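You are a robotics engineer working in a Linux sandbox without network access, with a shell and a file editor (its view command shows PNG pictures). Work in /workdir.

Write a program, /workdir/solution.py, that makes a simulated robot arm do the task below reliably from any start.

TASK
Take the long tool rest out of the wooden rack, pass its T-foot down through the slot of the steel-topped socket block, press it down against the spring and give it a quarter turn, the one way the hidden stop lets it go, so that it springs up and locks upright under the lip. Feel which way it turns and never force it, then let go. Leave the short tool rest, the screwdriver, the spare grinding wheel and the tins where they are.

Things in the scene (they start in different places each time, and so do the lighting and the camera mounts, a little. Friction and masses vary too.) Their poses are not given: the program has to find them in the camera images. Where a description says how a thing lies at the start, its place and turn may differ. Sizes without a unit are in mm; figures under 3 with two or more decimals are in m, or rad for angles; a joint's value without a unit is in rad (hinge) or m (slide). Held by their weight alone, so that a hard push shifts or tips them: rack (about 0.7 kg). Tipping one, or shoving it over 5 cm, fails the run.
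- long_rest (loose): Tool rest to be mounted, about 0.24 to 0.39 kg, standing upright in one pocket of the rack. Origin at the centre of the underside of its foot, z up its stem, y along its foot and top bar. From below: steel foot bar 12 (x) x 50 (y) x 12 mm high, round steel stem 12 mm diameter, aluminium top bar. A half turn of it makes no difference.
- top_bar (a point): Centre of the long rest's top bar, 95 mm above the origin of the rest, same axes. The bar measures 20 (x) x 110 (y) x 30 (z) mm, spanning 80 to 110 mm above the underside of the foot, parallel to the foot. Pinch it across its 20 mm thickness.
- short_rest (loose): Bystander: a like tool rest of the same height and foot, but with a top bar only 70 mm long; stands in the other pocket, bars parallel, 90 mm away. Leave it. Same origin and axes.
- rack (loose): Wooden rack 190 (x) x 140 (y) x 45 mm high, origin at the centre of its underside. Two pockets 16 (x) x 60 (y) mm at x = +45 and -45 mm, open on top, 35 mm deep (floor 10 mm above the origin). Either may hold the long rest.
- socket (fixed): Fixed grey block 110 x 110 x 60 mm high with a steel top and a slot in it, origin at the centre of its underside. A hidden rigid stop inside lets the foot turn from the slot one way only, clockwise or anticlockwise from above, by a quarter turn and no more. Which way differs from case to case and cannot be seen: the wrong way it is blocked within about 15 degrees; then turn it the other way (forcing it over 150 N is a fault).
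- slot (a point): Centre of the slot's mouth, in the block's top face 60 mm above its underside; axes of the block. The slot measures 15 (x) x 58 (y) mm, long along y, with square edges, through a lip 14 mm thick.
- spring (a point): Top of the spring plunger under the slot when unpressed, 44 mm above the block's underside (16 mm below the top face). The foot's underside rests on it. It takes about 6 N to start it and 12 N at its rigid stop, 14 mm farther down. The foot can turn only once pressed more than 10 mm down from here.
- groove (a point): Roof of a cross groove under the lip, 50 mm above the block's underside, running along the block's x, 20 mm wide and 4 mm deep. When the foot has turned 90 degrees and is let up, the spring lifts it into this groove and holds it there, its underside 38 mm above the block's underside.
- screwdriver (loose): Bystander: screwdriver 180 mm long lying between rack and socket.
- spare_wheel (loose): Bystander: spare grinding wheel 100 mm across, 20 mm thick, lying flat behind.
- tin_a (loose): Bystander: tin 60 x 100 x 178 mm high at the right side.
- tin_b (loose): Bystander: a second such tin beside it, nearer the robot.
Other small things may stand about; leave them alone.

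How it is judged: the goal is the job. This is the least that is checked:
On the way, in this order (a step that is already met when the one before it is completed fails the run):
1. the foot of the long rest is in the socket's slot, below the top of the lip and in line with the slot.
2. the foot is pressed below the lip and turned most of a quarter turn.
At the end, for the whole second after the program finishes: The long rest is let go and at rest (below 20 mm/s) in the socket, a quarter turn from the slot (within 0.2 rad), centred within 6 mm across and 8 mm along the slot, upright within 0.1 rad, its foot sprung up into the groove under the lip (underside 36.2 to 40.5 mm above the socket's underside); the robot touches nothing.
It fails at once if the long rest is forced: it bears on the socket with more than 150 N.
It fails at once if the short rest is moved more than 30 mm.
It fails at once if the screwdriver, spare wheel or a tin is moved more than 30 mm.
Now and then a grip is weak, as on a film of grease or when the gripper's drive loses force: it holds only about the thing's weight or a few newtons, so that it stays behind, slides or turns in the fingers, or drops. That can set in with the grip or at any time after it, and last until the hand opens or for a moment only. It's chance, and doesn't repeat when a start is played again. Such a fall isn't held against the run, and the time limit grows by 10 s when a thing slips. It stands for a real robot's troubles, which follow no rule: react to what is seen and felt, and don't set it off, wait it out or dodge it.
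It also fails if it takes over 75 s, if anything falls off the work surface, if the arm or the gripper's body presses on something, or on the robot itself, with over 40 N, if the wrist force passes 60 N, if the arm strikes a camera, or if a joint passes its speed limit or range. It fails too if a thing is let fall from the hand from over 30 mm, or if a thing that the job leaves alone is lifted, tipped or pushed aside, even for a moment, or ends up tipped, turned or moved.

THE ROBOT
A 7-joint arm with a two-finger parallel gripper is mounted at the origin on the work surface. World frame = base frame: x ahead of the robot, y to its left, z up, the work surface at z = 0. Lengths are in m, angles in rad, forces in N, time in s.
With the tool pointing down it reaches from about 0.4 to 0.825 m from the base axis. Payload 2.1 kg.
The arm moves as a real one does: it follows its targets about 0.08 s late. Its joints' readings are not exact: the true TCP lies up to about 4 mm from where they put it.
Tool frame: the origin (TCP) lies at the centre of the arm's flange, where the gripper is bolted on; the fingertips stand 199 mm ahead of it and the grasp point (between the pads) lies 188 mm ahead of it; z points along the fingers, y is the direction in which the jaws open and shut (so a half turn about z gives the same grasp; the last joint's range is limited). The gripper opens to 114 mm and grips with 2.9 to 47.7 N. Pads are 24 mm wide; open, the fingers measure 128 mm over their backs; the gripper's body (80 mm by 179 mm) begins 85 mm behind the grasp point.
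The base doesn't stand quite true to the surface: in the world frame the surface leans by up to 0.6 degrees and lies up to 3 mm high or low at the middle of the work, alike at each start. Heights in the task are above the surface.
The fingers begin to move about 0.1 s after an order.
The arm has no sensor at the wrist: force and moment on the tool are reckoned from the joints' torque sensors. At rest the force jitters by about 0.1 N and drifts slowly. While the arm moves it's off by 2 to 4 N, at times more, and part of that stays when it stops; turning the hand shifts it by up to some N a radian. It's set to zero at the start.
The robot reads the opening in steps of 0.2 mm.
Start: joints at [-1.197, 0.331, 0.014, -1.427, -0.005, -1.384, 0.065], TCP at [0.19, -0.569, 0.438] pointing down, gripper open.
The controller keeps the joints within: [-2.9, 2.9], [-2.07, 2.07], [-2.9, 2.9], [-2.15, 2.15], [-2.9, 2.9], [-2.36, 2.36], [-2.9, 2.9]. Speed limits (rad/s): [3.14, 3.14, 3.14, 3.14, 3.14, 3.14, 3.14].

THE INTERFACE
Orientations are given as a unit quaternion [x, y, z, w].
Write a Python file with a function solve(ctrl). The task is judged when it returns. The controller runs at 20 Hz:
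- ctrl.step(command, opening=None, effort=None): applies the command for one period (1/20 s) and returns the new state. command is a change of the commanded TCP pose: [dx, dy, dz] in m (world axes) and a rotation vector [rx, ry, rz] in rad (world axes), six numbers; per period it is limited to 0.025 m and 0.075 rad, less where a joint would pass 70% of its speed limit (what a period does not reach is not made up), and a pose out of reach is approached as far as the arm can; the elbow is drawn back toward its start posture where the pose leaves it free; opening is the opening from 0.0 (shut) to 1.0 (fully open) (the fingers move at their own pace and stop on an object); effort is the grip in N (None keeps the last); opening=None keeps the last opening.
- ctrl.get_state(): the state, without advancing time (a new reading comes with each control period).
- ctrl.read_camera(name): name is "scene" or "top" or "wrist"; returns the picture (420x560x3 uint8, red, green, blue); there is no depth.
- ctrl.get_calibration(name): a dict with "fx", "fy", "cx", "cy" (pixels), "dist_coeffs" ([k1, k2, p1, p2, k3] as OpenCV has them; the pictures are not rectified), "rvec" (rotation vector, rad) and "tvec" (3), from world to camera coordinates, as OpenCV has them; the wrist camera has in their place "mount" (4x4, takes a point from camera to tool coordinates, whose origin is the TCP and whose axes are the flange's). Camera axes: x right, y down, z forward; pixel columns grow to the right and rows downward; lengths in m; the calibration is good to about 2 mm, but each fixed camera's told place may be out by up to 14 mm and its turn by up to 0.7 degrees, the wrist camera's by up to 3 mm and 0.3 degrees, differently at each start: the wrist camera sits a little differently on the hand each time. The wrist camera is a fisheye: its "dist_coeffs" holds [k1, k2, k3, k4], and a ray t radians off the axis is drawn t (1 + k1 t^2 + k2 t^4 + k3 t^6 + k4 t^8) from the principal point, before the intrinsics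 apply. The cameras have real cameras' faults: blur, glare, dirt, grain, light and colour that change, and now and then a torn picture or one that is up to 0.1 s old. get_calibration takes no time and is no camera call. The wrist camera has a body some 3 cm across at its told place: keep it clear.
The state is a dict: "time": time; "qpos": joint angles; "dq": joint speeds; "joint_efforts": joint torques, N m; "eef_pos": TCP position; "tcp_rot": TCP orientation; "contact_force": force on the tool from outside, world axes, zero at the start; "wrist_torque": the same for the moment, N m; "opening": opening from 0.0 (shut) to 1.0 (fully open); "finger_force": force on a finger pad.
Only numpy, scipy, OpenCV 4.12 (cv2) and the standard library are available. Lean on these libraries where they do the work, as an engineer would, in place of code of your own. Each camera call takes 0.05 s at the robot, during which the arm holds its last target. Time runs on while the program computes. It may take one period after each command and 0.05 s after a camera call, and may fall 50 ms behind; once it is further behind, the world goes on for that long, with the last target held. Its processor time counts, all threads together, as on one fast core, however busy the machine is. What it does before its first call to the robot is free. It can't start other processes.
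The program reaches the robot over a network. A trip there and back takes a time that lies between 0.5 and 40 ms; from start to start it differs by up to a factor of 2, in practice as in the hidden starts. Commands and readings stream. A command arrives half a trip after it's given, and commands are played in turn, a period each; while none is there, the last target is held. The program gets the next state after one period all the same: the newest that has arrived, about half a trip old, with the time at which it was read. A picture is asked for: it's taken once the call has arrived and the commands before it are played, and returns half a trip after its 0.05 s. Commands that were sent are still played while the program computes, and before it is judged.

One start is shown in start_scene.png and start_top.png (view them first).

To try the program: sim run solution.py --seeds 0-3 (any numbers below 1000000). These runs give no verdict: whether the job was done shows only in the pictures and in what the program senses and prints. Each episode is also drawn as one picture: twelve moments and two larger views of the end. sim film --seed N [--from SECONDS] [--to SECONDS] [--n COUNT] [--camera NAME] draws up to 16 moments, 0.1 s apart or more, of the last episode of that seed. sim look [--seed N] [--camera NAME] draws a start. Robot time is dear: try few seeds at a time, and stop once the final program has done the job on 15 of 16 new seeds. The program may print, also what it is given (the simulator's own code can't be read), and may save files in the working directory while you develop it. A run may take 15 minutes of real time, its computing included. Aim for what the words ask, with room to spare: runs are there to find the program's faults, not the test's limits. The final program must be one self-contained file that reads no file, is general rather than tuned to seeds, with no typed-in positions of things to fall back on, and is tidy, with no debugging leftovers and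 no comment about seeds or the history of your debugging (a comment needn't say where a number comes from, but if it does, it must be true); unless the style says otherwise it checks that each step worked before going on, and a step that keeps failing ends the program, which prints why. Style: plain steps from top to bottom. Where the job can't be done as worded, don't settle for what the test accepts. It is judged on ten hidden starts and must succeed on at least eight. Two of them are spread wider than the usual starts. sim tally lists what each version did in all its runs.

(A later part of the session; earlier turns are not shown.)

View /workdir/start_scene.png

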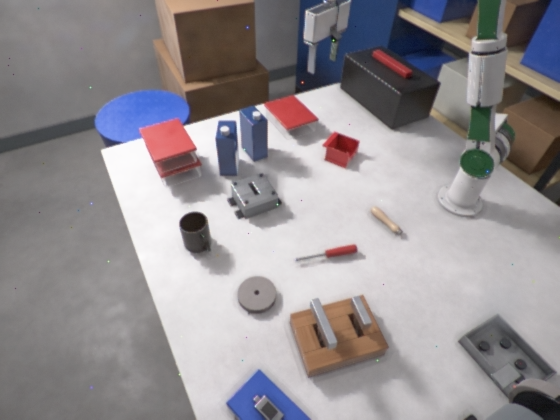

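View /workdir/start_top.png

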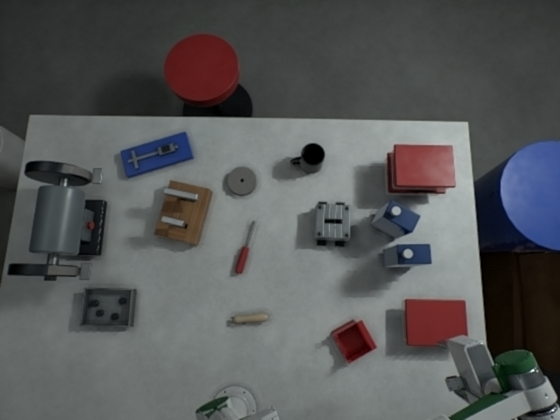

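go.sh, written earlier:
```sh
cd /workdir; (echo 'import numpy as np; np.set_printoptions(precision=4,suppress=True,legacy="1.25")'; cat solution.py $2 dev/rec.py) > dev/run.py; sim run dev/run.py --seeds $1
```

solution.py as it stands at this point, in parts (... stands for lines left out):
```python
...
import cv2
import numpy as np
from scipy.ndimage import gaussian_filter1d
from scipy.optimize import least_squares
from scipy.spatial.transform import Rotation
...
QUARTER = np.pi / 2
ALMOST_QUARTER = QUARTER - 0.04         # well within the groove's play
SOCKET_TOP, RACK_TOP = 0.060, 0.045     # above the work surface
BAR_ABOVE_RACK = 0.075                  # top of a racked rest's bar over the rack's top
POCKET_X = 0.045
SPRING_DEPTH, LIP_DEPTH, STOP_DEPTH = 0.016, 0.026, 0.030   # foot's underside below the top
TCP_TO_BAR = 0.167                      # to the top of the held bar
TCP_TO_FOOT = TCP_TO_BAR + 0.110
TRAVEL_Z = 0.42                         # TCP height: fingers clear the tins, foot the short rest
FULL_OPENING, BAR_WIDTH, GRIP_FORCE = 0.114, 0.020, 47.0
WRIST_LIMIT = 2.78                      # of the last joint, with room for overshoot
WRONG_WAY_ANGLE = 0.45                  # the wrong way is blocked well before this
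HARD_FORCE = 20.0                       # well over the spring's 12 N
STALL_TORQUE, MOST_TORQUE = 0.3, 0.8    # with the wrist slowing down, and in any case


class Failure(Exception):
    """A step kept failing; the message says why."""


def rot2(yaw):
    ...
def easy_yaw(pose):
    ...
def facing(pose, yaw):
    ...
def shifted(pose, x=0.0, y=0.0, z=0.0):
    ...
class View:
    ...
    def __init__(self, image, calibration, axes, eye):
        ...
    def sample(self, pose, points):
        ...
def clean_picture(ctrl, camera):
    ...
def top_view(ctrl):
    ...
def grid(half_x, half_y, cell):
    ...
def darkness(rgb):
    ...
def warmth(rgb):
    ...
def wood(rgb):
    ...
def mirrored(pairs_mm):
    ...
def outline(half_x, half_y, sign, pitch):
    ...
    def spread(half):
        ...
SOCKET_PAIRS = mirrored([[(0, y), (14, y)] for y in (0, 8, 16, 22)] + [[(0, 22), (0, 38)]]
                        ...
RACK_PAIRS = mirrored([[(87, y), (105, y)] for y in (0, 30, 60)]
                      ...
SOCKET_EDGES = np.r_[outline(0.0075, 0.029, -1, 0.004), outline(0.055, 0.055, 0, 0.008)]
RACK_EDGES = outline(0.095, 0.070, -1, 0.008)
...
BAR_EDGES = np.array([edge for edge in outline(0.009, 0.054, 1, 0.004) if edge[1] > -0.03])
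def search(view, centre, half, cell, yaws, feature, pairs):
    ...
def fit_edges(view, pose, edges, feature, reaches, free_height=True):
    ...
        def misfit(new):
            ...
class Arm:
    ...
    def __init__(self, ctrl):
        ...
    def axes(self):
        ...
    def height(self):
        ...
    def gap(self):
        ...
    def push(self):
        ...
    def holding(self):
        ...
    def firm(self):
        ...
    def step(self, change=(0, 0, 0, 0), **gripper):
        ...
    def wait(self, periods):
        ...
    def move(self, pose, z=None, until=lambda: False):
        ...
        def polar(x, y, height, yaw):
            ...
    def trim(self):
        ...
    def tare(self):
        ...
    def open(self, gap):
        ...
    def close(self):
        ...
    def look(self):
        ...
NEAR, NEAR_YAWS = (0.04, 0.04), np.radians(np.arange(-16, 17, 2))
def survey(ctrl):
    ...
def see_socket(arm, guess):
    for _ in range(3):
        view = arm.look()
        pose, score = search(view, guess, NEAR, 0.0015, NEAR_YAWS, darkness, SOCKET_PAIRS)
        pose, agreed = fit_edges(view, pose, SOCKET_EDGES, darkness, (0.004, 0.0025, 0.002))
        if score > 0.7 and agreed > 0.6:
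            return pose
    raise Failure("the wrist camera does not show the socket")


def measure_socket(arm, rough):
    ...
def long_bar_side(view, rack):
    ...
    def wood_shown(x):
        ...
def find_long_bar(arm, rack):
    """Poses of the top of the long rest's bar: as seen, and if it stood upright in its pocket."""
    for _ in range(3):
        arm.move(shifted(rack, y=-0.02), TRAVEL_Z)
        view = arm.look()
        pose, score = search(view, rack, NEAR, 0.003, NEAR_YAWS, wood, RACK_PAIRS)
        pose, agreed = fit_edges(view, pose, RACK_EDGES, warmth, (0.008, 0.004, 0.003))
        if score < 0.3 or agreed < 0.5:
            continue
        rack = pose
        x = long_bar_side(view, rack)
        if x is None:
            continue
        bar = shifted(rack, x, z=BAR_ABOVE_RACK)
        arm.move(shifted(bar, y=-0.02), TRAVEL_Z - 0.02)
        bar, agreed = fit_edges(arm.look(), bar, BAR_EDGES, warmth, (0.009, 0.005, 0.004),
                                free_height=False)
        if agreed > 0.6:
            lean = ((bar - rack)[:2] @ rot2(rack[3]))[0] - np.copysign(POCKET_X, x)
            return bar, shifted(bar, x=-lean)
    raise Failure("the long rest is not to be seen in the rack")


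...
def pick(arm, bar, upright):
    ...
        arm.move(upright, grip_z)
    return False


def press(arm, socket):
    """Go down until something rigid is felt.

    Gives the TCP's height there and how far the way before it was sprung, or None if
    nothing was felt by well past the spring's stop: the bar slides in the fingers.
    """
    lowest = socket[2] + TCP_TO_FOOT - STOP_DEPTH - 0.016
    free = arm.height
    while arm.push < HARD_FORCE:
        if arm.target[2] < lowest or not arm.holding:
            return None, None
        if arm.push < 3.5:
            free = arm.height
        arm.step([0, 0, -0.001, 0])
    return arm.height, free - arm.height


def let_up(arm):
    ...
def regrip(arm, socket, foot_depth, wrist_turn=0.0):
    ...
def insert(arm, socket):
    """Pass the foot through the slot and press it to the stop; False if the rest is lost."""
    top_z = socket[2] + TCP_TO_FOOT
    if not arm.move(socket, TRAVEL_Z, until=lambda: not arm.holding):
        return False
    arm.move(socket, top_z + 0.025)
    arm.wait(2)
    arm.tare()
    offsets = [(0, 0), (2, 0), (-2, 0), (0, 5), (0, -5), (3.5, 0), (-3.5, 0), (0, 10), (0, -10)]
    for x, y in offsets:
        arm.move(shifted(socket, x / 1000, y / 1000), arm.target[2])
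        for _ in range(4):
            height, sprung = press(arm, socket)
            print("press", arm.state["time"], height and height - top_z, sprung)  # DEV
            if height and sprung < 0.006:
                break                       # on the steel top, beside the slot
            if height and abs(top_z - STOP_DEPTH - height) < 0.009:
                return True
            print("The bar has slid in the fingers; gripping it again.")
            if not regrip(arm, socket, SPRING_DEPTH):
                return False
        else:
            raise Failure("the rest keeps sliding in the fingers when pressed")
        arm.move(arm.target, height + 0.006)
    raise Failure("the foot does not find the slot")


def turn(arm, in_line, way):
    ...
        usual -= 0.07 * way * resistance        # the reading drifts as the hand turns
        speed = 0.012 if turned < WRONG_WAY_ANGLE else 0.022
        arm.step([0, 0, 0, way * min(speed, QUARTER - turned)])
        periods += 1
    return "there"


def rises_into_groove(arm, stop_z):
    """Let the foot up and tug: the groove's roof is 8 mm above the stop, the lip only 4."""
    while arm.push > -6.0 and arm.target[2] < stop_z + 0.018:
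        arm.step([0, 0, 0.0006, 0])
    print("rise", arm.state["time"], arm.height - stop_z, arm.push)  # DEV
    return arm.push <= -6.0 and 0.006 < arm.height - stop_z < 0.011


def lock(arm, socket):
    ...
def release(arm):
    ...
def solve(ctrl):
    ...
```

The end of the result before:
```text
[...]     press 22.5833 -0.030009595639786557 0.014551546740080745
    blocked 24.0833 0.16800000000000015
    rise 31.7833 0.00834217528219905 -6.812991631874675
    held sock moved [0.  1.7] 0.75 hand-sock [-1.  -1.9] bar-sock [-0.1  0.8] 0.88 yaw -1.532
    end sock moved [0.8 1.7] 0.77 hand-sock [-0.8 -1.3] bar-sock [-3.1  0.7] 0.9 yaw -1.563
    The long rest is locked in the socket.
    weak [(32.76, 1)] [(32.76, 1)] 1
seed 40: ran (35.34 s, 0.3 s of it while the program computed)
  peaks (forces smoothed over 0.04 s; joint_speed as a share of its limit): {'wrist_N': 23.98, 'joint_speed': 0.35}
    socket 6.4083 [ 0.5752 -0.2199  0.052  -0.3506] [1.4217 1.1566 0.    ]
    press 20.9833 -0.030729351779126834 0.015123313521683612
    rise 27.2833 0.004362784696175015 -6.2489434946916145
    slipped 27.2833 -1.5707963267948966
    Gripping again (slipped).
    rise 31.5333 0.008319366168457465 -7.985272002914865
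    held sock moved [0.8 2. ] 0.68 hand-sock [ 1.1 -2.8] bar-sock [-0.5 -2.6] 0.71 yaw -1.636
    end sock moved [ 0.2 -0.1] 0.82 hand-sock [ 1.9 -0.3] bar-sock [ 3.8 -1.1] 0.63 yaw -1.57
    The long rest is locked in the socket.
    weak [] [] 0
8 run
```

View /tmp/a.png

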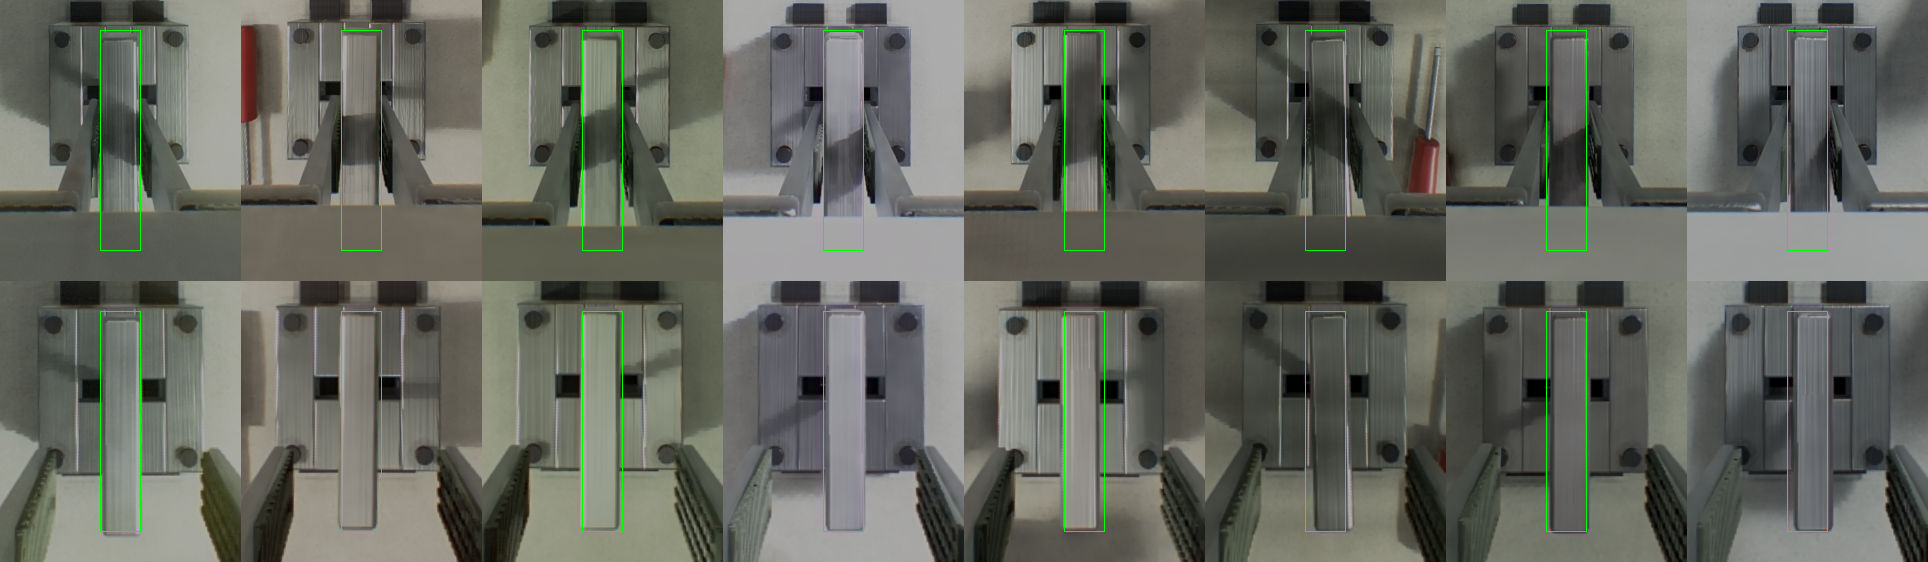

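```bash
cd /workdir; python3 - <<'E'
s=open('solution.py').read()
a=s.index('def rises_into_groove')
s=s[:a]+'''def quarter_turn(arm, socket):
    """Turn the pressed foot a quarter turn, whichever way it will go."""
    in_line = socket[3]                             # hand's yaw with the foot along the slot
    way = np.copysign(1, arm.state["qpos"][6])      # first the way with more room at the wrist
    for _ in range(8):
        stop_z, _ = press(arm, socket)
        result = "slipped"
        if stop_z:
            arm.move(arm.target, stop_z + 0.0005)
            result = turn(arm, in_line, way)
        if result == "there":
            return
        turned = way * (arm.target[3] - in_line)
        if result == "blocked" and 0.08 < turned < WRONG_WAY_ANGLE:
            print("Blocked this way; turning the other way.")
            way = -way
            continue
        print(f"The turn was cut short ({result}); gripping again.")
        wrist_turn = -way * np.pi if result == "wrist" else 0.0
        in_line += wrist_turn
        if not regrip(arm, socket, LIP_DEPTH if abs(turned) > 0.08 else SPRING_DEPTH, wrist_turn):
            raise Failure("the rest cannot be gripped again in the socket")
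    raise Failure("the foot does not turn")


def rises_into_groove(arm, stop_z):
    """Let the foot up and tug: the groove's roof is 8 mm above the stop, the lip only 4."""
    while arm.push > -TUG_FORCE and arm.target[2] < stop_z + 0.018:
        arm.step([0, 0, 0.0006, 0])
    print("rise", arm.state["time"], arm.height - stop_z, arm.push)  # DEV
    return arm.push <= -TUG_FORCE and 0.006 < arm.height - stop_z < 0.011


def let_go(arm):
    arm.move(arm.target, arm.height)
    arm.open(0.06)
    arm.move(arm.target, TRAVEL_Z)


def stands_upright(arm, socket):
    """Seen from above, an upright bar across the slot leaves both ends of the slot in view."""
    spots = np.array([[(x, y) for x in (0, -0.014, 0.014)] for y in (-0.023, 0.023)])
    view, patch = arm.look(), grid(0.002, 0.002, 0.001).reshape(-1, 1, 1, 2)
    dark = np.mean([darkness(view.sample(socket, spots + nudge)) for nudge in patch], axis=0)
    print("ends", dark[:, 0] - dark[:, 1:].mean(1))  # DEV
    return np.all(dark[:, 0] - dark[:, 1:].mean(1) > 0.15)


def lock(arm, socket):
    """Let the turned foot up into the groove and let go; on a miss, try along the slot."""
    centre = arm.target
    for along in (0.0, 0.0, 0.0025, -0.0025, 0.0):
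        stop_z, _ = press(arm, socket)
        if stop_z:
            arm.move(centre + shifted(socket, y=along) - socket, stop_z + 0.0005)
            if rises_into_groove(arm, stop_z):
                let_go(arm)
                if stands_upright(arm, socket):
                    return
        print("The foot is not seated in the groove; gripping again.")
        if not regrip(arm, socket, LIP_DEPTH):
            raise Failure("the rest cannot be gripped again in the socket")
    raise Failure("the foot does not seat in the groove")


def solve(ctrl):
    try:
        arm = Arm(ctrl)
        rack, socket = survey(ctrl)
        socket = measure_socket(arm, facing(socket, easy_yaw(socket)))
        rack = facing(rack, np.clip(socket[3], easy_yaw(rack) - 0.8, easy_yaw(rack) + 0.8))
        for _ in range(4):
            bar, upright = find_long_bar(arm, rack)
            if pick(arm, bar, upright) and insert(arm, socket):
                break
            print("The rest is not in the fingers; looking for it in the rack.")
            arm.open(0.05)
            arm.move(arm.target, TRAVEL_Z)
        else:
            raise Failure("the rest keeps slipping from the fingers")
        quarter_turn(arm, socket)
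        lock(arm, socket)
        print("The long rest is locked in the socket.")
    except Failure as failure:
        print(f"Stopped: {failure}.")
'''
s=s.replace("STALL_TORQUE, MOST","TUG_FORCE = 6.0\nSTALL_TORQUE, MOST")
s=s.replace('''    spots = np.array([[(x, y) for x in (0, -0.014, 0.014)] for y in (-0.023, 0.023)])
    view, patch = arm.look(), grid(0.002, 0.002, 0.001).reshape(-1, 1, 1, 2)
    dark = np.mean([darkness(view.sample(socket, spots + nudge)) for nudge in patch], axis=0)
    print("ends", dark[:, 0] - dark[:, 1:].mean(1))  # DEV
    return np.all(dark[:, 0] - dark[:, 1:].mean(1) > 0.15)
''','''    view = arm.look()

    def dark(x, y):
        return darkness(view.sample(shifted(socket, x, y), grid(0.003, 0.002, 0.001))).mean()

    print("ends", [dark(0, y) - (dark(-0.014, y) + dark(0.014, y)) / 2 for y in (-0.023, 0.023)])  # DEV
    return all(dark(0, y) - (dark(-0.014, y) + dark(0.014, y)) / 2 > 0.15 for y in (-0.023, 0.023))
''')
s=s.replace('''        arm.move(arm.target, height + 0.006)
''','''        print("The foot met the steel top; trying beside.")
        arm.move(arm.target, height + 0.006)
''')
s=s.replace('''how far the way before it was sprung, or None if
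    nothing was felt by well past the spring's stop: the bar slides in the fingers.''','''the length of springy travel before it.  Both are
    None if the bar has left the fingers, or slid in them: nothing rigid by well past the stop.''')
open('dev/with_prints.py','w').write(s)
open('solution.py','w').write(''.join(l for l in s.splitlines(True) if '# DEV' not in l))
E
sed -i 's/cat solution.py/cat dev\/with_prints.py/' dev/go.sh; bash dev/go.sh 39-42 | grep -v drawn; sed -n '175,$p' solution.py
```

```text
seed 39: ran (34.91 s, 0.17 s of it while the program computed)
  peaks (forces smoothed over 0.04 s; joint_speed as a share of its limit): {'wrist_N': 22.16, 'joint_speed': 0.36}
  printed:
    tag 4643
    press 22.5667 -0.02993556711096812 0.01447582746000825
    Blocked this way; turning the other way.
    rise 31.5167 0.008342273368975806 -7.046448077212169
    ends [1.8004436, 2.0691047]
    The long rest is locked in the socket.
    weak [] [] 0
seed 40: ran (34.23 s, 0.21 s of it while the program computed)
  peaks (forces smoothed over 0.04 s; joint_speed as a share of its limit): {'wrist_N': 24.0, 'joint_speed': 0.35}
  printed:
    tag 0505
    press 20.9167 -0.030656666621536544 0.014287411792743676
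    rise 26.9667 0.004473957268949891 -7.00016053525596
    The foot is not seated in the groove; gripping again.
    rise 30.9167 0.008307753240910265 -6.401530982778448
    ends [1.7657249, 1.485671]
    The long rest is locked in the socket.
    weak [] [] 0
seed 41: ran (31.43 s, 0.16 s of it while the program computed)
  peaks (forces smoothed over 0.04 s; joint_speed as a share of its limit): {'wrist_N': 21.38, 'joint_speed': 0.36}
  printed:
    tag 0567
    The grip is weak; setting the rest back to grip it again.
    press 21.7083 -0.027918331099346994 0.014408204172645933
    rise 28.2083 0.008231009005605139 -6.278334766998892
    ends [1.5058601, 1.3849931]
    The long rest is locked in the socket.
    weak [(13.56, 20), (13.61, 8)] [(14.16, 7)] 13
seed 42: ran (28.72 s, 0.23 s of it while the program computed)
  peaks (forces smoothed over 0.04 s; joint_speed as a share of its limit): {'wrist_N': 23.23, 'joint_speed': 0.37}
  printed:
    tag 3837
    press 19.2 -0.027427340042176063 0.015005554356116613
    rise 25.5 0.008159541872256093 -6.832128199515211
    ends [1.0335705, 0.74841595]
    The long rest is locked in the socket.
    weak [] [] 0
4 run

# ---------------------------------------------------------------- the arm

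class Arm:
    """The arm with its tool pointing down; `target` is the commanded pose."""

    def __init__(self, ctrl):
        self.ctrl, self.state = ctrl, ctrl.get_state()
        self.target = np.r_[self.state["eef_pos"], self.axes.as_euler("xyz")[2] - QUARTER]
        self.camera_shift = np.zeros(3)     # true less told place, in tool axes
        self.force_zero = 0.0

    @property
    def axes(self):
        return Rotation.from_quat(self.state["tcp_rot"])

    @property
    def height(self):
        return self.state["eef_pos"][2]

    @property
    def gap(self):
        return self.state["opening"] * FULL_OPENING

    @property
    def push(self):
        """Upward force on the rest from whatever it stands on."""
        return self.state["contact_force"][2] - self.force_zero

    @property
    def holding(self):
        return abs(self.gap - BAR_WIDTH) < 0.0015

    @property
    def firm(self):
        return self.holding and self.state["finger_force"] > 0.8 * GRIP_FORCE

    def step(self, change=(0, 0, 0, 0), **gripper):
        self.target = self.target + change
        self.state = self.ctrl.step(np.r_[change[:3], 0, 0, change[3]], **gripper)

    def wait(self, periods):
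        for _ in range(periods):
            self.step()

    def move(self, pose, z=None, until=lambda: False):
        """Move smoothly to a pose, or to height z over it; False if `until` cut it short.

        The path bends round the base, so that it stays within reach.
        """
        def polar(x, y, height, yaw):
            return np.array([np.hypot(x, y), np.arctan2(y, x), height, yaw])

        start = polar(*self.target)
        end = polar(pose[0], pose[1], pose[2] if z is None else z, pose[3])
        out, swing, up, spin = end - start
        length = np.linalg.norm([out, swing * max(start[0], end[0]), up])
        periods = int(QUARTER * max(length / 0.022, abs(spin) / 0.065, abs(spin - swing) / 0.075))
        for share in (1 - np.cos(np.linspace(0, np.pi, periods + 6)[1:])) / 2:
            radius, bearing, height, yaw = start + share * (end - start)
            self.step([radius * np.cos(bearing), radius * np.sin(bearing), height, yaw]
                      - self.target)
            if until():
                return False
        return True

    def trim(self):
        """At rest in free space: take out the offset between target and measured pose."""
        upright = Rotation.from_euler("xyz", [np.pi, 0, self.target[3] + QUARTER])
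        turn = (upright * self.axes.inv()).as_rotvec()
        self.state = self.ctrl.step(np.r_[self.target[:3] - self.state["eef_pos"], turn])

    def tare(self):
        readings = []
        for _ in range(5):
            self.step()
            readings.append(self.state["contact_force"][2])
        self.force_zero = np.mean(readings)

    def open(self, gap):
        self.step(opening=gap / FULL_OPENING, effort=GRIP_FORCE)
        for _ in range(30):
            self.step()
            if abs(self.gap - gap) < 0.002:
                return
        raise Failure("the gripper does not open")

    def close(self):
        """Shut the fingers; True if they stopped on the bar, which may still lean."""
        self.step(opening=0.0, effort=GRIP_FORCE)
        for _ in range(20):
            self.step()
            if self.state["finger_force"] > 0.8 * GRIP_FORCE:
                break
        self.wait(2)
        return -0.0015 < self.gap - BAR_WIDTH < 0.005

    def look(self):
        """Let the arm come to rest and take a wrist view."""
        self.wait(8)
        for _ in range(5):
            before = self.state["eef_pos"]
            image = clean_picture(self.ctrl, "wrist")
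            self.state = self.ctrl.get_state()
            if np.linalg.norm(self.state["eef_pos"] - before) < 0.0003:
                break
        cal = self.ctrl.get_calibration("wrist")
        mount = np.asarray(cal["mount"])
        eye = self.state["eef_pos"] + self.axes.apply(mount[:3, 3] + self.camera_shift)
        return View(image, cal, self.axes.as_matrix() @ mount[:3, :3], eye)


# ---------------------------------------------------------------- finding things

NEAR, NEAR_YAWS = (0.04, 0.04), np.radians(np.arange(-16, 17, 2))


def survey(ctrl):
    """Rough poses of rack and socket, from the top camera, anywhere within reach."""
    yaws, half = np.radians(np.arange(-90, 90, 6)), (0.26, 0.50)
    for _ in range(3):
        view = top_view(ctrl)
        rack, rack_score = search(view, np.array([0.58, 0, RACK_TOP, 0]), half, 0.004, yaws,
                                  wood, RACK_PAIRS)
        socket, socket_score = search(view, np.array([0.58, 0, SOCKET_TOP, 0]), half, 0.0025,
                                      yaws, darkness, SOCKET_PAIRS)
        if rack_score > 0.3 and socket_score > 0.6:
            return rack, socket
    raise Failure("the top camera does not show both the rack and the socket")


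def see_socket(arm, guess):
    for _ in range(3):
        view = arm.look()
        pose, score = search(view, guess, NEAR, 0.0015, NEAR_YAWS, darkness, SOCKET_PAIRS)
        pose, agreed = fit_edges(view, pose, SOCKET_EDGES, darkness, (0.004, 0.0025, 0.002))
        if score > 0.7 and agreed > 0.6:
            return pose
    raise Failure("the wrist camera does not show the socket")


def measure_socket(arm, rough):
    """See the socket with the hand at two yaws, a quarter turn apart.

    The socket stays put, so the difference is the wrist camera's mounting error.
    """
    arm.move(rough - [0, 0, 0, np.copysign(QUARTER, rough[3] - easy_yaw(rough))], TRAVEL_Z)
    first, first_axes = see_socket(arm, rough), arm.axes.as_matrix()
    arm.trim()
    arm.move(first, TRAVEL_Z)
    second, second_axes = see_socket(arm, first), arm.axes.as_matrix()
    shift = np.linalg.solve((first_axes - second_axes)[:2, :2], (second - first)[:2])
    if np.linalg.norm(shift) > 0.010:
        raise Failure("the two views of the socket disagree")
    arm.camera_shift = np.r_[shift, 0]
    return np.r_[second[:2] + second_axes[:2, :2] @ shift, (first[2:] + second[2:]) / 2]


def long_bar_side(view, rack):
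    """The x in the rack at which the long bar stands, or None.

    Only the long bar hides the wood 46 mm from the middle.  It may lean in its pocket.
    """
    def wood_shown(x):
        spot = shifted(rack, x, 0.046, BAR_ABOVE_RACK)
        return warmth(view.sample(spot, grid(0.007, 0.003, 0.001))).mean()

    leans = np.arange(-0.014, 0.015, 0.002)
    (least, x), (other, _) = sorted(min((wood_shown(x), x) for x in pocket + leans)
                                    for pocket in (-POCKET_X, POCKET_X))
    return x if other - least > 0.25 else None


def find_long_bar(arm, rack):
    """Poses of the top of the long rest's bar: as seen, and if it stood upright in its pocket."""
    for _ in range(3):
        arm.move(shifted(rack, y=-0.02), TRAVEL_Z)
        view = arm.look()
        pose, score = search(view, rack, NEAR, 0.003, NEAR_YAWS, wood, RACK_PAIRS)
        pose, agreed = fit_edges(view, pose, RACK_EDGES, warmth, (0.008, 0.004, 0.003))
        if score < 0.3 or agreed < 0.5:
            continue
        rack = pose
        x = long_bar_side(view, rack)
        if x is None:
            continue
        bar = shifted(rack, x, z=BAR_ABOVE_RACK)
        arm.move(shifted(bar, y=-0.02), TRAVEL_Z - 0.02)
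        bar, agreed = fit_edges(arm.look(), bar, BAR_EDGES, warmth, (0.009, 0.005, 0.004),
                                free_height=False)
        if agreed > 0.6:
            lean = ((bar - rack)[:2] @ rot2(rack[3]))[0] - np.copysign(POCKET_X, x)
            return bar, shifted(bar, x=-lean)
    raise Failure("the long rest is not to be seen in the rack")


# ---------------------------------------------------------------- handling the rest

def pick(arm, bar, upright):
    """Pinch the bar and lift the rest out; False if it is not in the hand then."""
    grip_z = bar[2] + TCP_TO_BAR
    arm.open(0.05)
    arm.move(bar, grip_z + 0.045)
    if not arm.move(bar, grip_z, until=lambda: arm.push > HARD_FORCE):
        return False
    for _ in range(3):
        arm.wait(4)
        if not arm.close():
            return False
        arm.move(upright, grip_z + 0.018)       # the foot is still in its pocket
        if arm.firm:
            return arm.move(upright, TRAVEL_Z, until=lambda: not arm.holding)
        print("The grip is weak; setting the rest back to grip it again.")
        arm.move(upright, grip_z + 0.003, until=lambda: arm.push > HARD_FORCE)
        arm.open(0.03)
        arm.move(upright, grip_z)
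    return False


def press(arm, socket):
    """Go down until something rigid is felt.

    Gives the TCP's height there and the length of springy travel before it.  Both are
    None if the bar has left the fingers, or slid in them: nothing rigid by well past the stop.
    """
    lowest = socket[2] + TCP_TO_FOOT - STOP_DEPTH - 0.016
    free = arm.height
    while arm.push < HARD_FORCE:
        if arm.target[2] < lowest or not arm.holding:
            return None, None
        if arm.push < 3.5:
            free = arm.height
        arm.step([0, 0, -0.001, 0])
    return arm.height, free - arm.height


def let_up(arm):
    """Rise until the spring no longer loads the hand, so the rest cannot jump when let go."""
    arm.move(arm.target, arm.height)
    highest = arm.target[2] + 0.016
    while arm.push > 2.0 and arm.target[2] < highest:
        arm.step([0, 0, 0.0008, 0])
    arm.move(arm.target, arm.height)


def regrip(arm, socket, foot_depth, wrist_turn=0.0):
    """Take a fresh grip of the rest in the socket, if need be with the hand turned."""
    grip_z = socket[2] - foot_depth + TCP_TO_FOOT
    if arm.holding:
        let_up(arm)
    # Fingers that stay round the bar open only a little, to keep it from leaning.
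    arm.open(0.028 if arm.holding and not wrist_turn else 0.06)
    if wrist_turn:
        arm.move(arm.target, grip_z + 0.055)
        arm.move(arm.target + [0, 0, 0, wrist_turn])
    if not arm.move(arm.target, grip_z, until=lambda: arm.push > HARD_FORCE):
        return False
    arm.wait(3)
    return arm.close()


def insert(arm, socket):
    """Pass the foot through the slot and press it to the stop; False if the rest is lost."""
    top_z = socket[2] + TCP_TO_FOOT
    if not arm.move(socket, TRAVEL_Z, until=lambda: not arm.holding):
        return False
    arm.move(socket, top_z + 0.025)
    arm.wait(2)
    arm.tare()
    offsets = [(0, 0), (2, 0), (-2, 0), (0, 5), (0, -5), (3.5, 0), (-3.5, 0), (0, 10), (0, -10)]
    for x, y in offsets:
        arm.move(shifted(socket, x / 1000, y / 1000), arm.target[2])
        for _ in range(4):
            height, sprung = press(arm, socket)
            if height and sprung < 0.006:
                break                       # on the steel top, beside the slot
            if height and abs(top_z - STOP_DEPTH - height) < 0.009:
                return True
            print("The bar has slid in the fingers; gripping it again.")
            if not regrip(arm, socket, SPRING_DEPTH):
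                return False
        else:
            raise Failure("the rest keeps sliding in the fingers when pressed")
        print("The foot met the steel top; trying beside.")
        arm.move(arm.target, height + 0.006)
    raise Failure("the foot does not find the slot")


def turn(arm, in_line, way):
    """Turn gently toward the quarter.  Says 'there', or 'blocked', 'wrist' or 'slipped'."""
    usual, periods = arm.state["wrist_torque"][2], 0
    while (turned := way * (arm.target[3] - in_line)) < QUARTER - 1e-6:
        resistance = way * (usual - arm.state["wrist_torque"][2])
        stalled = periods > 5 and abs(arm.state["dq"][6]) < 0.2
        if resistance > (STALL_TORQUE if stalled else MOST_TORQUE) or not arm.holding:
            result = "blocked" if arm.holding else "slipped"
            arm.move(arm.target - [0, 0, 0, way * 0.06])
            return result
        if -way * arm.state["qpos"][6] > WRIST_LIMIT:
            return "wrist" if turned < ALMOST_QUARTER else "there"
        usual -= 0.07 * way * resistance        # the reading drifts as the hand turns
        speed = 0.012 if turned < WRONG_WAY_ANGLE else 0.022
        arm.step([0, 0, 0, way * min(speed, QUARTER - turned)])
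        periods += 1
    return "there"


def quarter_turn(arm, socket):
    """Turn the pressed foot a quarter turn, whichever way it will go."""
    in_line = socket[3]                             # hand's yaw with the foot along the slot
    way = np.copysign(1, arm.state["qpos"][6])      # first the way with more room at the wrist
    for _ in range(8):
        stop_z, _ = press(arm, socket)
        result = "slipped"
        if stop_z:
            arm.move(arm.target, stop_z + 0.0005)
            result = turn(arm, in_line, way)
        if result == "there":
            return
        turned = way * (arm.target[3] - in_line)
        if result == "blocked" and 0.08 < turned < WRONG_WAY_ANGLE:
            print("Blocked this way; turning the other way.")
            way = -way
            continue
        print(f"The turn was cut short ({result}); gripping again.")
        wrist_turn = -way * np.pi if result == "wrist" else 0.0
        in_line += wrist_turn
        if not regrip(arm, socket, LIP_DEPTH if abs(turned) > 0.08 else SPRING_DEPTH, wrist_turn):
            raise Failure("the rest cannot be gripped again in the socket")
    raise Failure("the foot does not turn")


def rises_into_groove(arm, stop_z):
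    """Let the foot up and tug: the groove's roof is 8 mm above the stop, the lip only 4."""
    while arm.push > -TUG_FORCE and arm.target[2] < stop_z + 0.018:
        arm.step([0, 0, 0.0006, 0])
    return arm.push <= -TUG_FORCE and 0.006 < arm.height - stop_z < 0.011


def let_go(arm):
    arm.move(arm.target, arm.height)
    arm.open(0.06)
    arm.move(arm.target, TRAVEL_Z)


def stands_upright(arm, socket):
    """Seen from above, an upright bar across the slot leaves both ends of the slot in view."""
    view = arm.look()

    def dark(x, y):
        return darkness(view.sample(shifted(socket, x, y), grid(0.003, 0.002, 0.001))).mean()

    return all(dark(0, y) - (dark(-0.014, y) + dark(0.014, y)) / 2 > 0.15 for y in (-0.023, 0.023))


def lock(arm, socket):
    """Let the turned foot up into the groove and let go; on a miss, try along the slot."""
    centre = arm.target
    for along in (0.0, 0.0, 0.0025, -0.0025, 0.0):
        stop_z, _ = press(arm, socket)
        if stop_z:
            arm.move(centre + shifted(socket, y=along) - socket, stop_z + 0.0005)
            if rises_into_groove(arm, stop_z):
                let_go(arm)
                if stands_upright(arm, socket):
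                    return
        print("The foot is not seated in the groove; gripping again.")
        if not regrip(arm, socket, LIP_DEPTH):
            raise Failure("the rest cannot be gripped again in the socket")
    raise Failure("the foot does not seat in the groove")


def solve(ctrl):
    try:
        arm = Arm(ctrl)
        rack, socket = survey(ctrl)
        socket = measure_socket(arm, facing(socket, easy_yaw(socket)))
        rack = facing(rack, np.clip(socket[3], easy_yaw(rack) - 0.8, easy_yaw(rack) + 0.8))
        for _ in range(4):
            bar, upright = find_long_bar(arm, rack)
            if pick(arm, bar, upright) and insert(arm, socket):
                break
            print("The rest is not in the fingers; looking for it in the rack.")
            arm.open(0.05)
            arm.move(arm.target, TRAVEL_Z)
        else:
            raise Failure("the rest keeps slipping from the fingers")
        quarter_turn(arm, socket)
        lock(arm, socket)
        print("The long rest is locked in the socket.")
    except Failure as failure:
        print(f"Stopped: {failure}.")
```

```bash
cd /workdir; python3 - <<'E'
s=open('solution.py').read()
def rep(a,b,n=1):
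    global s
    assert s.count(a)==n,a
    s=s.replace(a,b)
rep("until=lambda: not arm.holding)","until=lambda: arm.empty)",2)
rep('''    @property
    def firm(self):''','''    @property
    def empty(self):
        return self.gap < BAR_WIDTH - 0.003

    @property
    def firm(self):''')
rep("other - least > 0.25","other - least > 0.17")
rep("score > 0.7 and agreed > 0.6","score > 0.6 and agreed > 0.5")
rep("def long_bar_side(","def long_bar_x(");rep("x = long_bar_side(","x = long_bar_x(")
rep("""    return all(dark(0, y) - (dark(-0.014, y) + dark(0.014, y)) / 2 > 0.15 for y in (-0.023, 0.023))""","""    return all(dark(0, y) - (dark(-0.014, y) + dark(0.014, y)) / 2 > 0.15
               for y in (-0.023, 0.023))""")
rep("""    # Fingers that stay round the bar open only a little, to keep it from leaning.""","""    # Fingers that stay round the bar open only a little, to keep it from leaning.""")
open('solution.py','w').write(s)
E
sed -n 1,36p solution.py; sim run solution.py --seeds 1000-1007
```

```text
"""Take the long tool rest from the rack and lock it in the bayonet socket.

A pose is an array x, y, z, yaw.  Every thing's yaw is chosen so that its y axis is the
tool's x axis when the hand works on it, that is, +y points to the wrist camera's side.
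"""
import cv2
import numpy as np
from scipy.ndimage import gaussian_filter1d
from scipy.optimize import least_squares
from scipy.spatial.transform import Rotation

cv2.setNumThreads(1)

QUARTER = np.pi / 2
ALMOST_QUARTER = QUARTER - 0.04         # well within the groove's play
SOCKET_TOP, RACK_TOP = 0.060, 0.045     # above the work surface
BAR_ABOVE_RACK = 0.075                  # top of a racked rest's bar over the rack's top
POCKET_X = 0.045
SPRING_DEPTH, LIP_DEPTH, STOP_DEPTH = 0.016, 0.026, 0.030   # foot's underside below the top
TCP_TO_BAR = 0.167                      # to the top of the held bar
TCP_TO_FOOT = TCP_TO_BAR + 0.110
TRAVEL_Z = 0.42                         # TCP height: fingers clear the tins, foot the short rest
FULL_OPENING, BAR_WIDTH, GRIP_FORCE = 0.114, 0.020, 47.0
WRIST_LIMIT = 2.78                      # of the last joint, with room for overshoot
WRONG_WAY_ANGLE = 0.45                  # the wrong way is blocked well before this
HARD_FORCE = 20.0                       # well over the spring's 12 N
TUG_FORCE = 6.0
STALL_TORQUE, MOST_TORQUE = 0.3, 0.8    # with the wrist slowing down, and in any case


class Failure(Exception):
    """A step kept failing; the message says why."""


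def rot2(yaw):
    return np.array([[np.cos(yaw), -np.sin(yaw)], [np.sin(yaw), np.cos(yaw)]])
seed 1000: ran (30.27 s, 0.13 s of it while the program computed)
  peaks (forces smoothed over 0.04 s; joint_speed as a share of its limit): {'wrist_N': 19.57, 'joint_speed': 0.35}
  printed:
    The long rest is locked in the socket.
seed 1001: ran (48.9 s, 0.17 s of it while the program computed)
  peaks (forces smoothed over 0.04 s; joint_speed as a share of its limit): {'wrist_N': 20.97, 'joint_speed': 0.38}
  printed:
    Blocked this way; turning the other way.
    The turn was cut short (wrist); gripping again.
    The foot is not seated in the groove; gripping again.
    The foot is not seated in the groove; gripping again.
    The long rest is locked in the socket.
seed 1002: ran (32.2 s, 0.17 s of it while the program computed)
  peaks (forces smoothed over 0.04 s; joint_speed as a share of its limit): {'wrist_N': 25.14, 'joint_speed': 0.37}
  printed:
    The long rest is locked in the socket.
seed 1003: ran (29.19 s, 0.15 s of it while the program computed)
  peaks (forces smoothed over 0.04 s; joint_speed as a share of its limit): {'wrist_N': 23.46, 'joint_speed': 0.37}
  printed:
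    The long rest is locked in the socket.
seed 1004: ran (31.34 s, 0.13 s of it while the program computed)
  peaks (forces smoothed over 0.04 s; joint_speed as a share of its limit): {'wrist_N': 22.56, 'joint_speed': 0.36}
  printed:
    Blocked this way; turning the other way.
    The long rest is locked in the socket.
seed 1005: ran (32.2 s, 0.12 s of it while the program computed)
  peaks (forces smoothed over 0.04 s; joint_speed as a share of its limit): {'wrist_N': 21.81, 'joint_speed': 0.36}
  printed:
    Blocked this way; turning the other way.
    The long rest is locked in the socket.
seed 1006: ran (38.96 s, 0.12 s of it while the program computed)
  peaks (forces smoothed over 0.04 s; joint_speed as a share of its limit): {'wrist_N': 22.57, 'joint_speed': 0.39}
  printed:
    Blocked this way; turning the other way.
    The turn was cut short (wrist); gripping again.
    The long rest is locked in the socket.
seed 1007: ran (31.96 s, 0.14 s of it while the program computed)
  peaks (forces smoothed over 0.04 s; joint_speed as a share of its limit): {'wrist_N': 22.58, 'joint_speed': 0.38}
  printed:
    Blocked this way; turning the other way.
    The long rest is locked in the socket.
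seed 1000 drawn, picture: /workdir/pics/film_65_1000.png
seed 1001 drawn, picture: /workdir/pics/film_65_1001.png
seed 1002 drawn, picture: /workdir/pics/film_65_1002.png
seed 1003 drawn, picture: /workdir/pics/film_65_1003.png
seed 1004 drawn, picture: /workdir/pics/film_65_1004.png
seed 1005 drawn, picture: /workdir/pics/film_65_1005.png
seed 1006 drawn, picture: /workdir/pics/film_65_1006.png
seed 1007 drawn, picture: /workdir/pics/film_65_1007.png
8 run
```

```bash
cd /workdir; sim run solution.py --seeds 1008-1015 | grep -v drawn; python3 -c "
import cv2,glob,numpy as np
F=[sorted(glob.glob(f'pics/film_*_{s}.png'))[-1] for s in range(1000,1016)]
I=[cv2.imread(f) for f in F]
W=[cv2.resize(i[760:1010,170:440],None,fx=1.5,fy=1.5) for i in I]; T=[i[760:1060,640:1120] for i in I]
cv2.imwrite('/tmp/a.png',np.vstack([np.hstack(W[k:k+4]) for k in range(0,16,4)]))
cv2.imwrite('/tmp/b.png',np.vstack([np.hstack(T[k:k+4]) for k in range(0,16,4)]))"; sim tally | tail -8
```

View /tmp/a.png

View /tmp/b.png

```text
seed 1008: ran (32.6 s, 0.19 s of it while the program computed)
  peaks (forces smoothed over 0.04 s; joint_speed as a share of its limit): {'wrist_N': 19.78, 'joint_speed': 0.35}
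  printed:
    The long rest is locked in the socket.
seed 1009: ran (31.27 s, 0.17 s of it while the program computed)
  peaks (forces smoothed over 0.04 s; joint_speed as a share of its limit): {'wrist_N': 23.5, 'joint_speed': 0.37}
  printed:
    The long rest is locked in the socket.
seed 1010: ran (28.52 s, 0.18 s of it while the program computed)
  peaks (forces smoothed over 0.04 s; joint_speed as a share of its limit): {'wrist_N': 20.89, 'joint_speed': 0.36}
  printed:
    The long rest is locked in the socket.
seed 1011: ran (31.6 s, 0.17 s of it while the program computed)
  peaks (forces smoothed over 0.04 s; joint_speed as a share of its limit): {'wrist_N': 22.0, 'joint_speed': 0.36}
  printed:
    Blocked this way; turning the other way.
    The long rest is locked in the socket.
seed 1012: ran (31.98 s, 0.12 s of it while the program computed)
  peaks (forces smoothed over 0.04 s; joint_speed as a share of its limit): {'wrist_N': 22.87, 'joint_speed': 0.36}
  printed:
    The long rest is locked in the socket.
seed 1013: ran (33.95 s, 0.1 s of it while the program computed)
  peaks (forces smoothed over 0.04 s; joint_speed as a share of its limit): {'wrist_N': 21.0, 'joint_speed': 0.37}
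  printed:
    Blocked this way; turning the other way.
    The long rest is locked in the socket.
seed 1014: ran (30.37 s, 0.11 s of it while the program computed)
  peaks (forces smoothed over 0.04 s; joint_speed as a share of its limit): {'wrist_N': 22.46, 'joint_speed': 0.37}
  printed:
    Blocked this way; turning the other way.
    The long rest is locked in the socket.
seed 1015: ran (29.02 s, 0.14 s of it while the program computed)
  peaks (forces smoothed over 0.04 s; joint_speed as a share of its limit): {'wrist_N': 25.59, 'joint_speed': 0.38}
  printed:
    The long rest is locked in the socket.
8 run
version 4, dev/run.py: 6 runs, on seeds 2-7; peak wrist force 24 N, highest fall 0 mm, largest shift of a thing to be left alone 2 mm
version 5, dev/run.py: 12 runs, on seeds 8-19; peak wrist force 25 N, highest fall 0 mm, largest shift of a thing to be left alone 3 mm
version 6, dev/run.py: 12 runs, on seeds 9,14-15,18,20-27; peak wrist force 26 N, highest fall 0 mm, largest shift of a thing to be left alone 3 mm
version 7, dev/run.py: 6 runs, on seeds 7,28-32; peak wrist force 26 N, highest fall 115 mm, largest shift of a thing to be left alone 2 mm
version 8, dev/run.py: 2 runs, on seeds 30,33; peak wrist force 24 N, highest fall 72 mm, largest shift of a thing to be left alone 4 mm
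version 9, dev/run.py: 8 runs, on seeds 33-40; peak wrist force 26 N, highest fall 0 mm, largest shift of a thing to be left alone 0 mm
version 10, dev/run.py: 4 runs, on seeds 39-42; peak wrist force 24 N, highest fall 0 mm, largest shift of a thing to be left alone 0 mm
version 11, solution.py as it stands: 16 runs, on seeds 1000-1015; peak wrist force 26 N, highest fall 0 mm, largest shift of a thing to be left alone 1 mm
```

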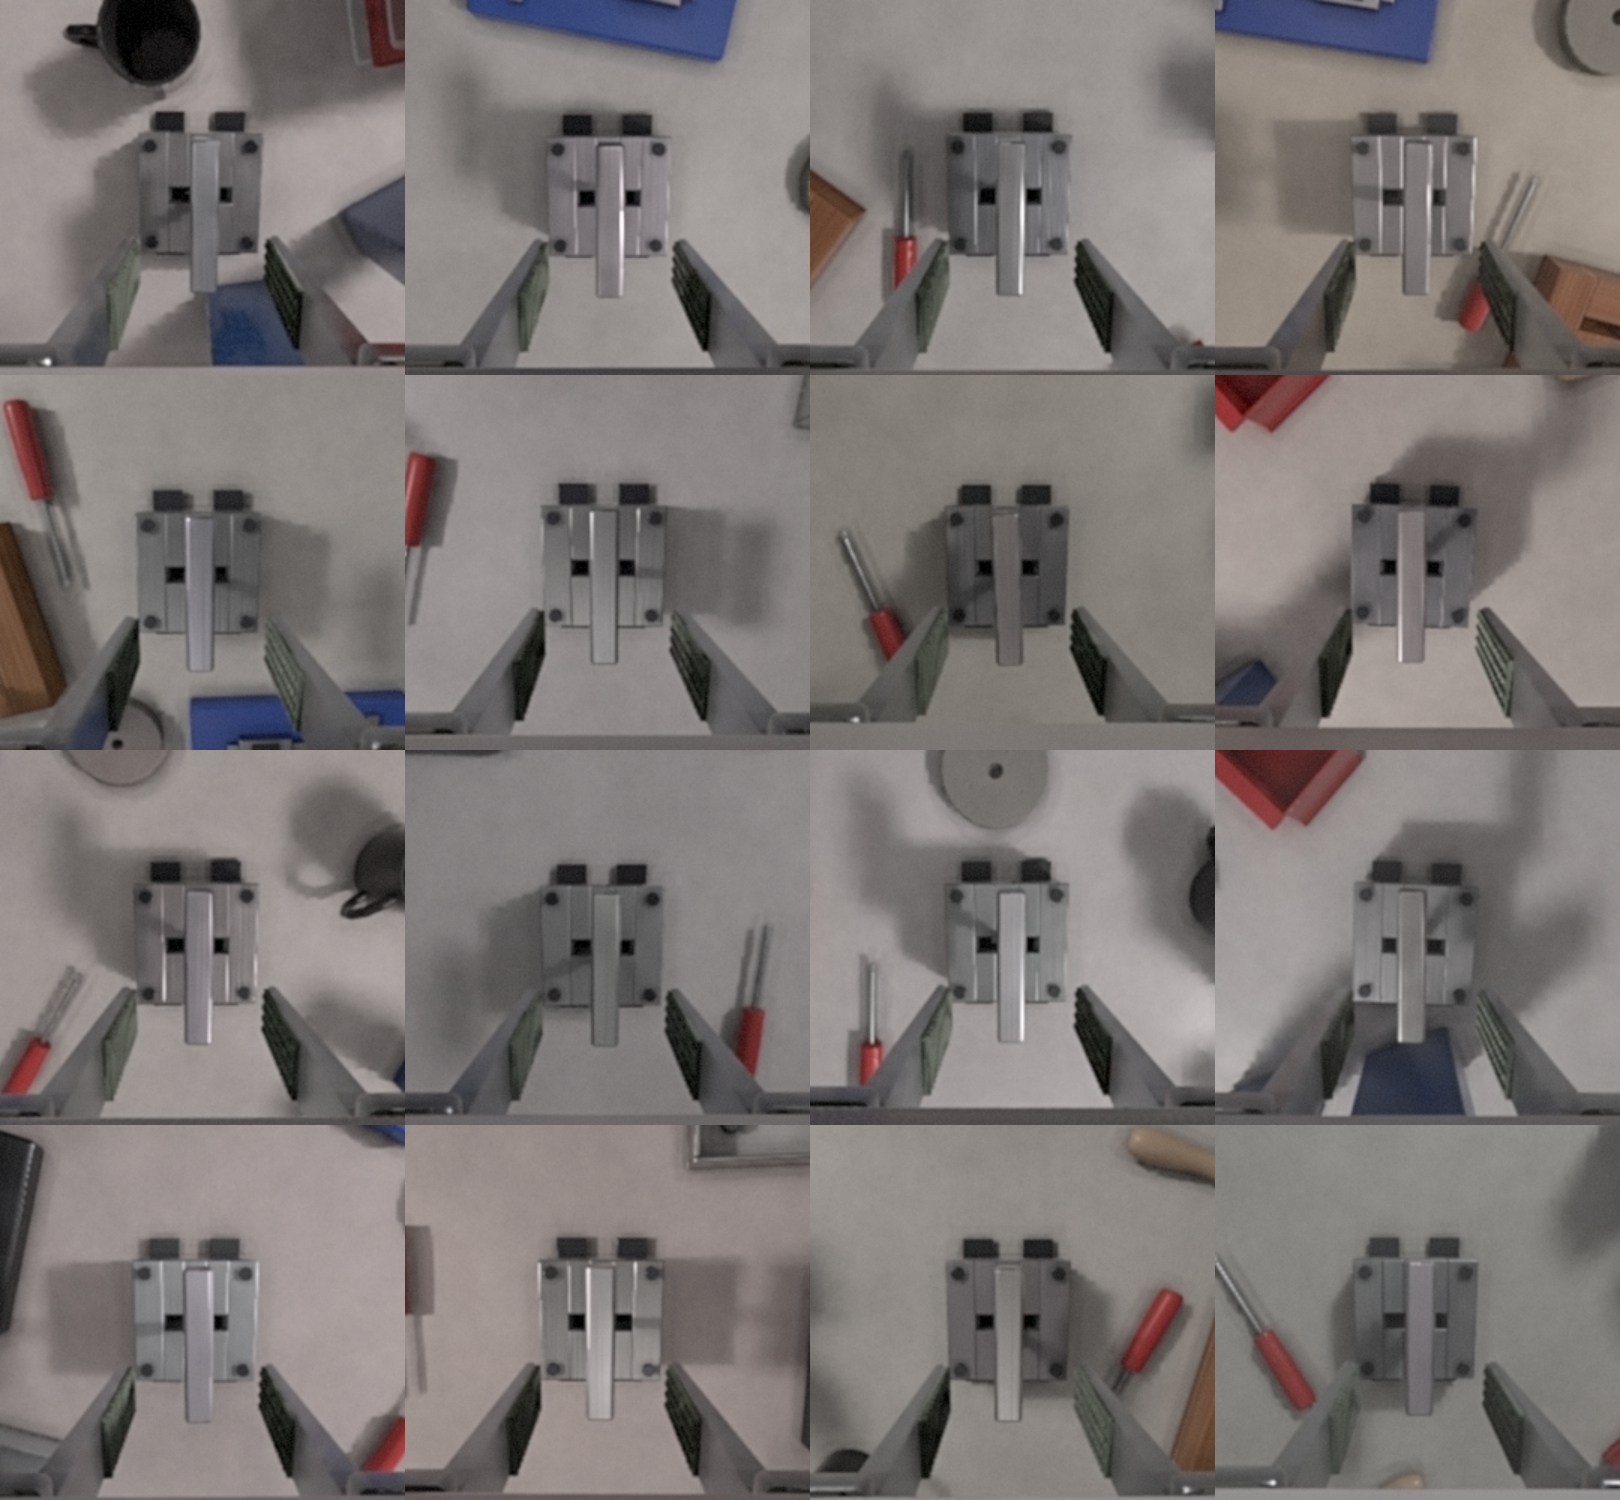

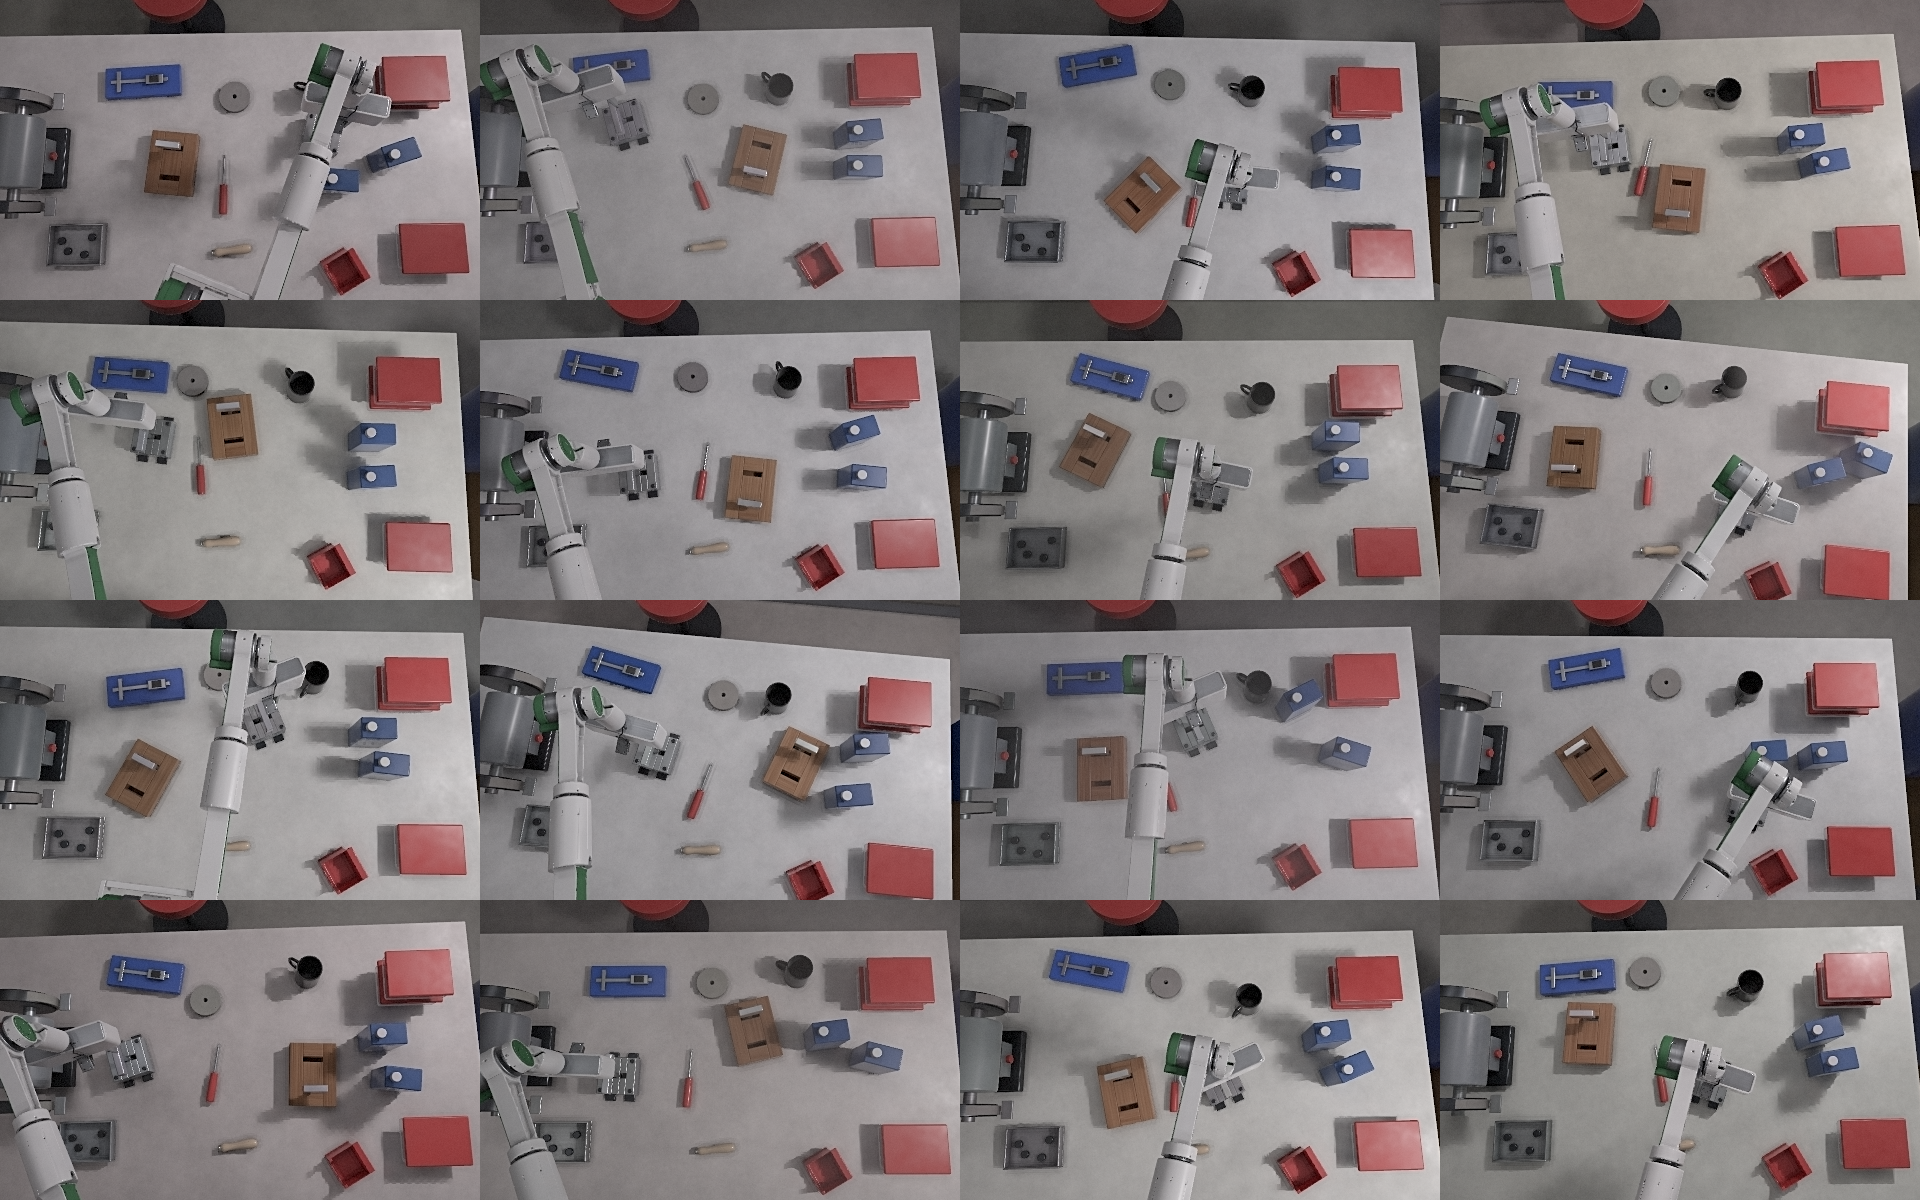

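```bash
cd /workdir; grep -n -i -E 'dev|seed|open\(.*"|pickle' solution.py; wc -l solution.py; sim tally | tail -1
```

```text
571 solution.py
version 11, solution.py as it stands: 16 runs, on seeds 1000-1015; peak wrist force 26 N, highest fall 0 mm, largest shift of a thing to be left alone 1 mm
```

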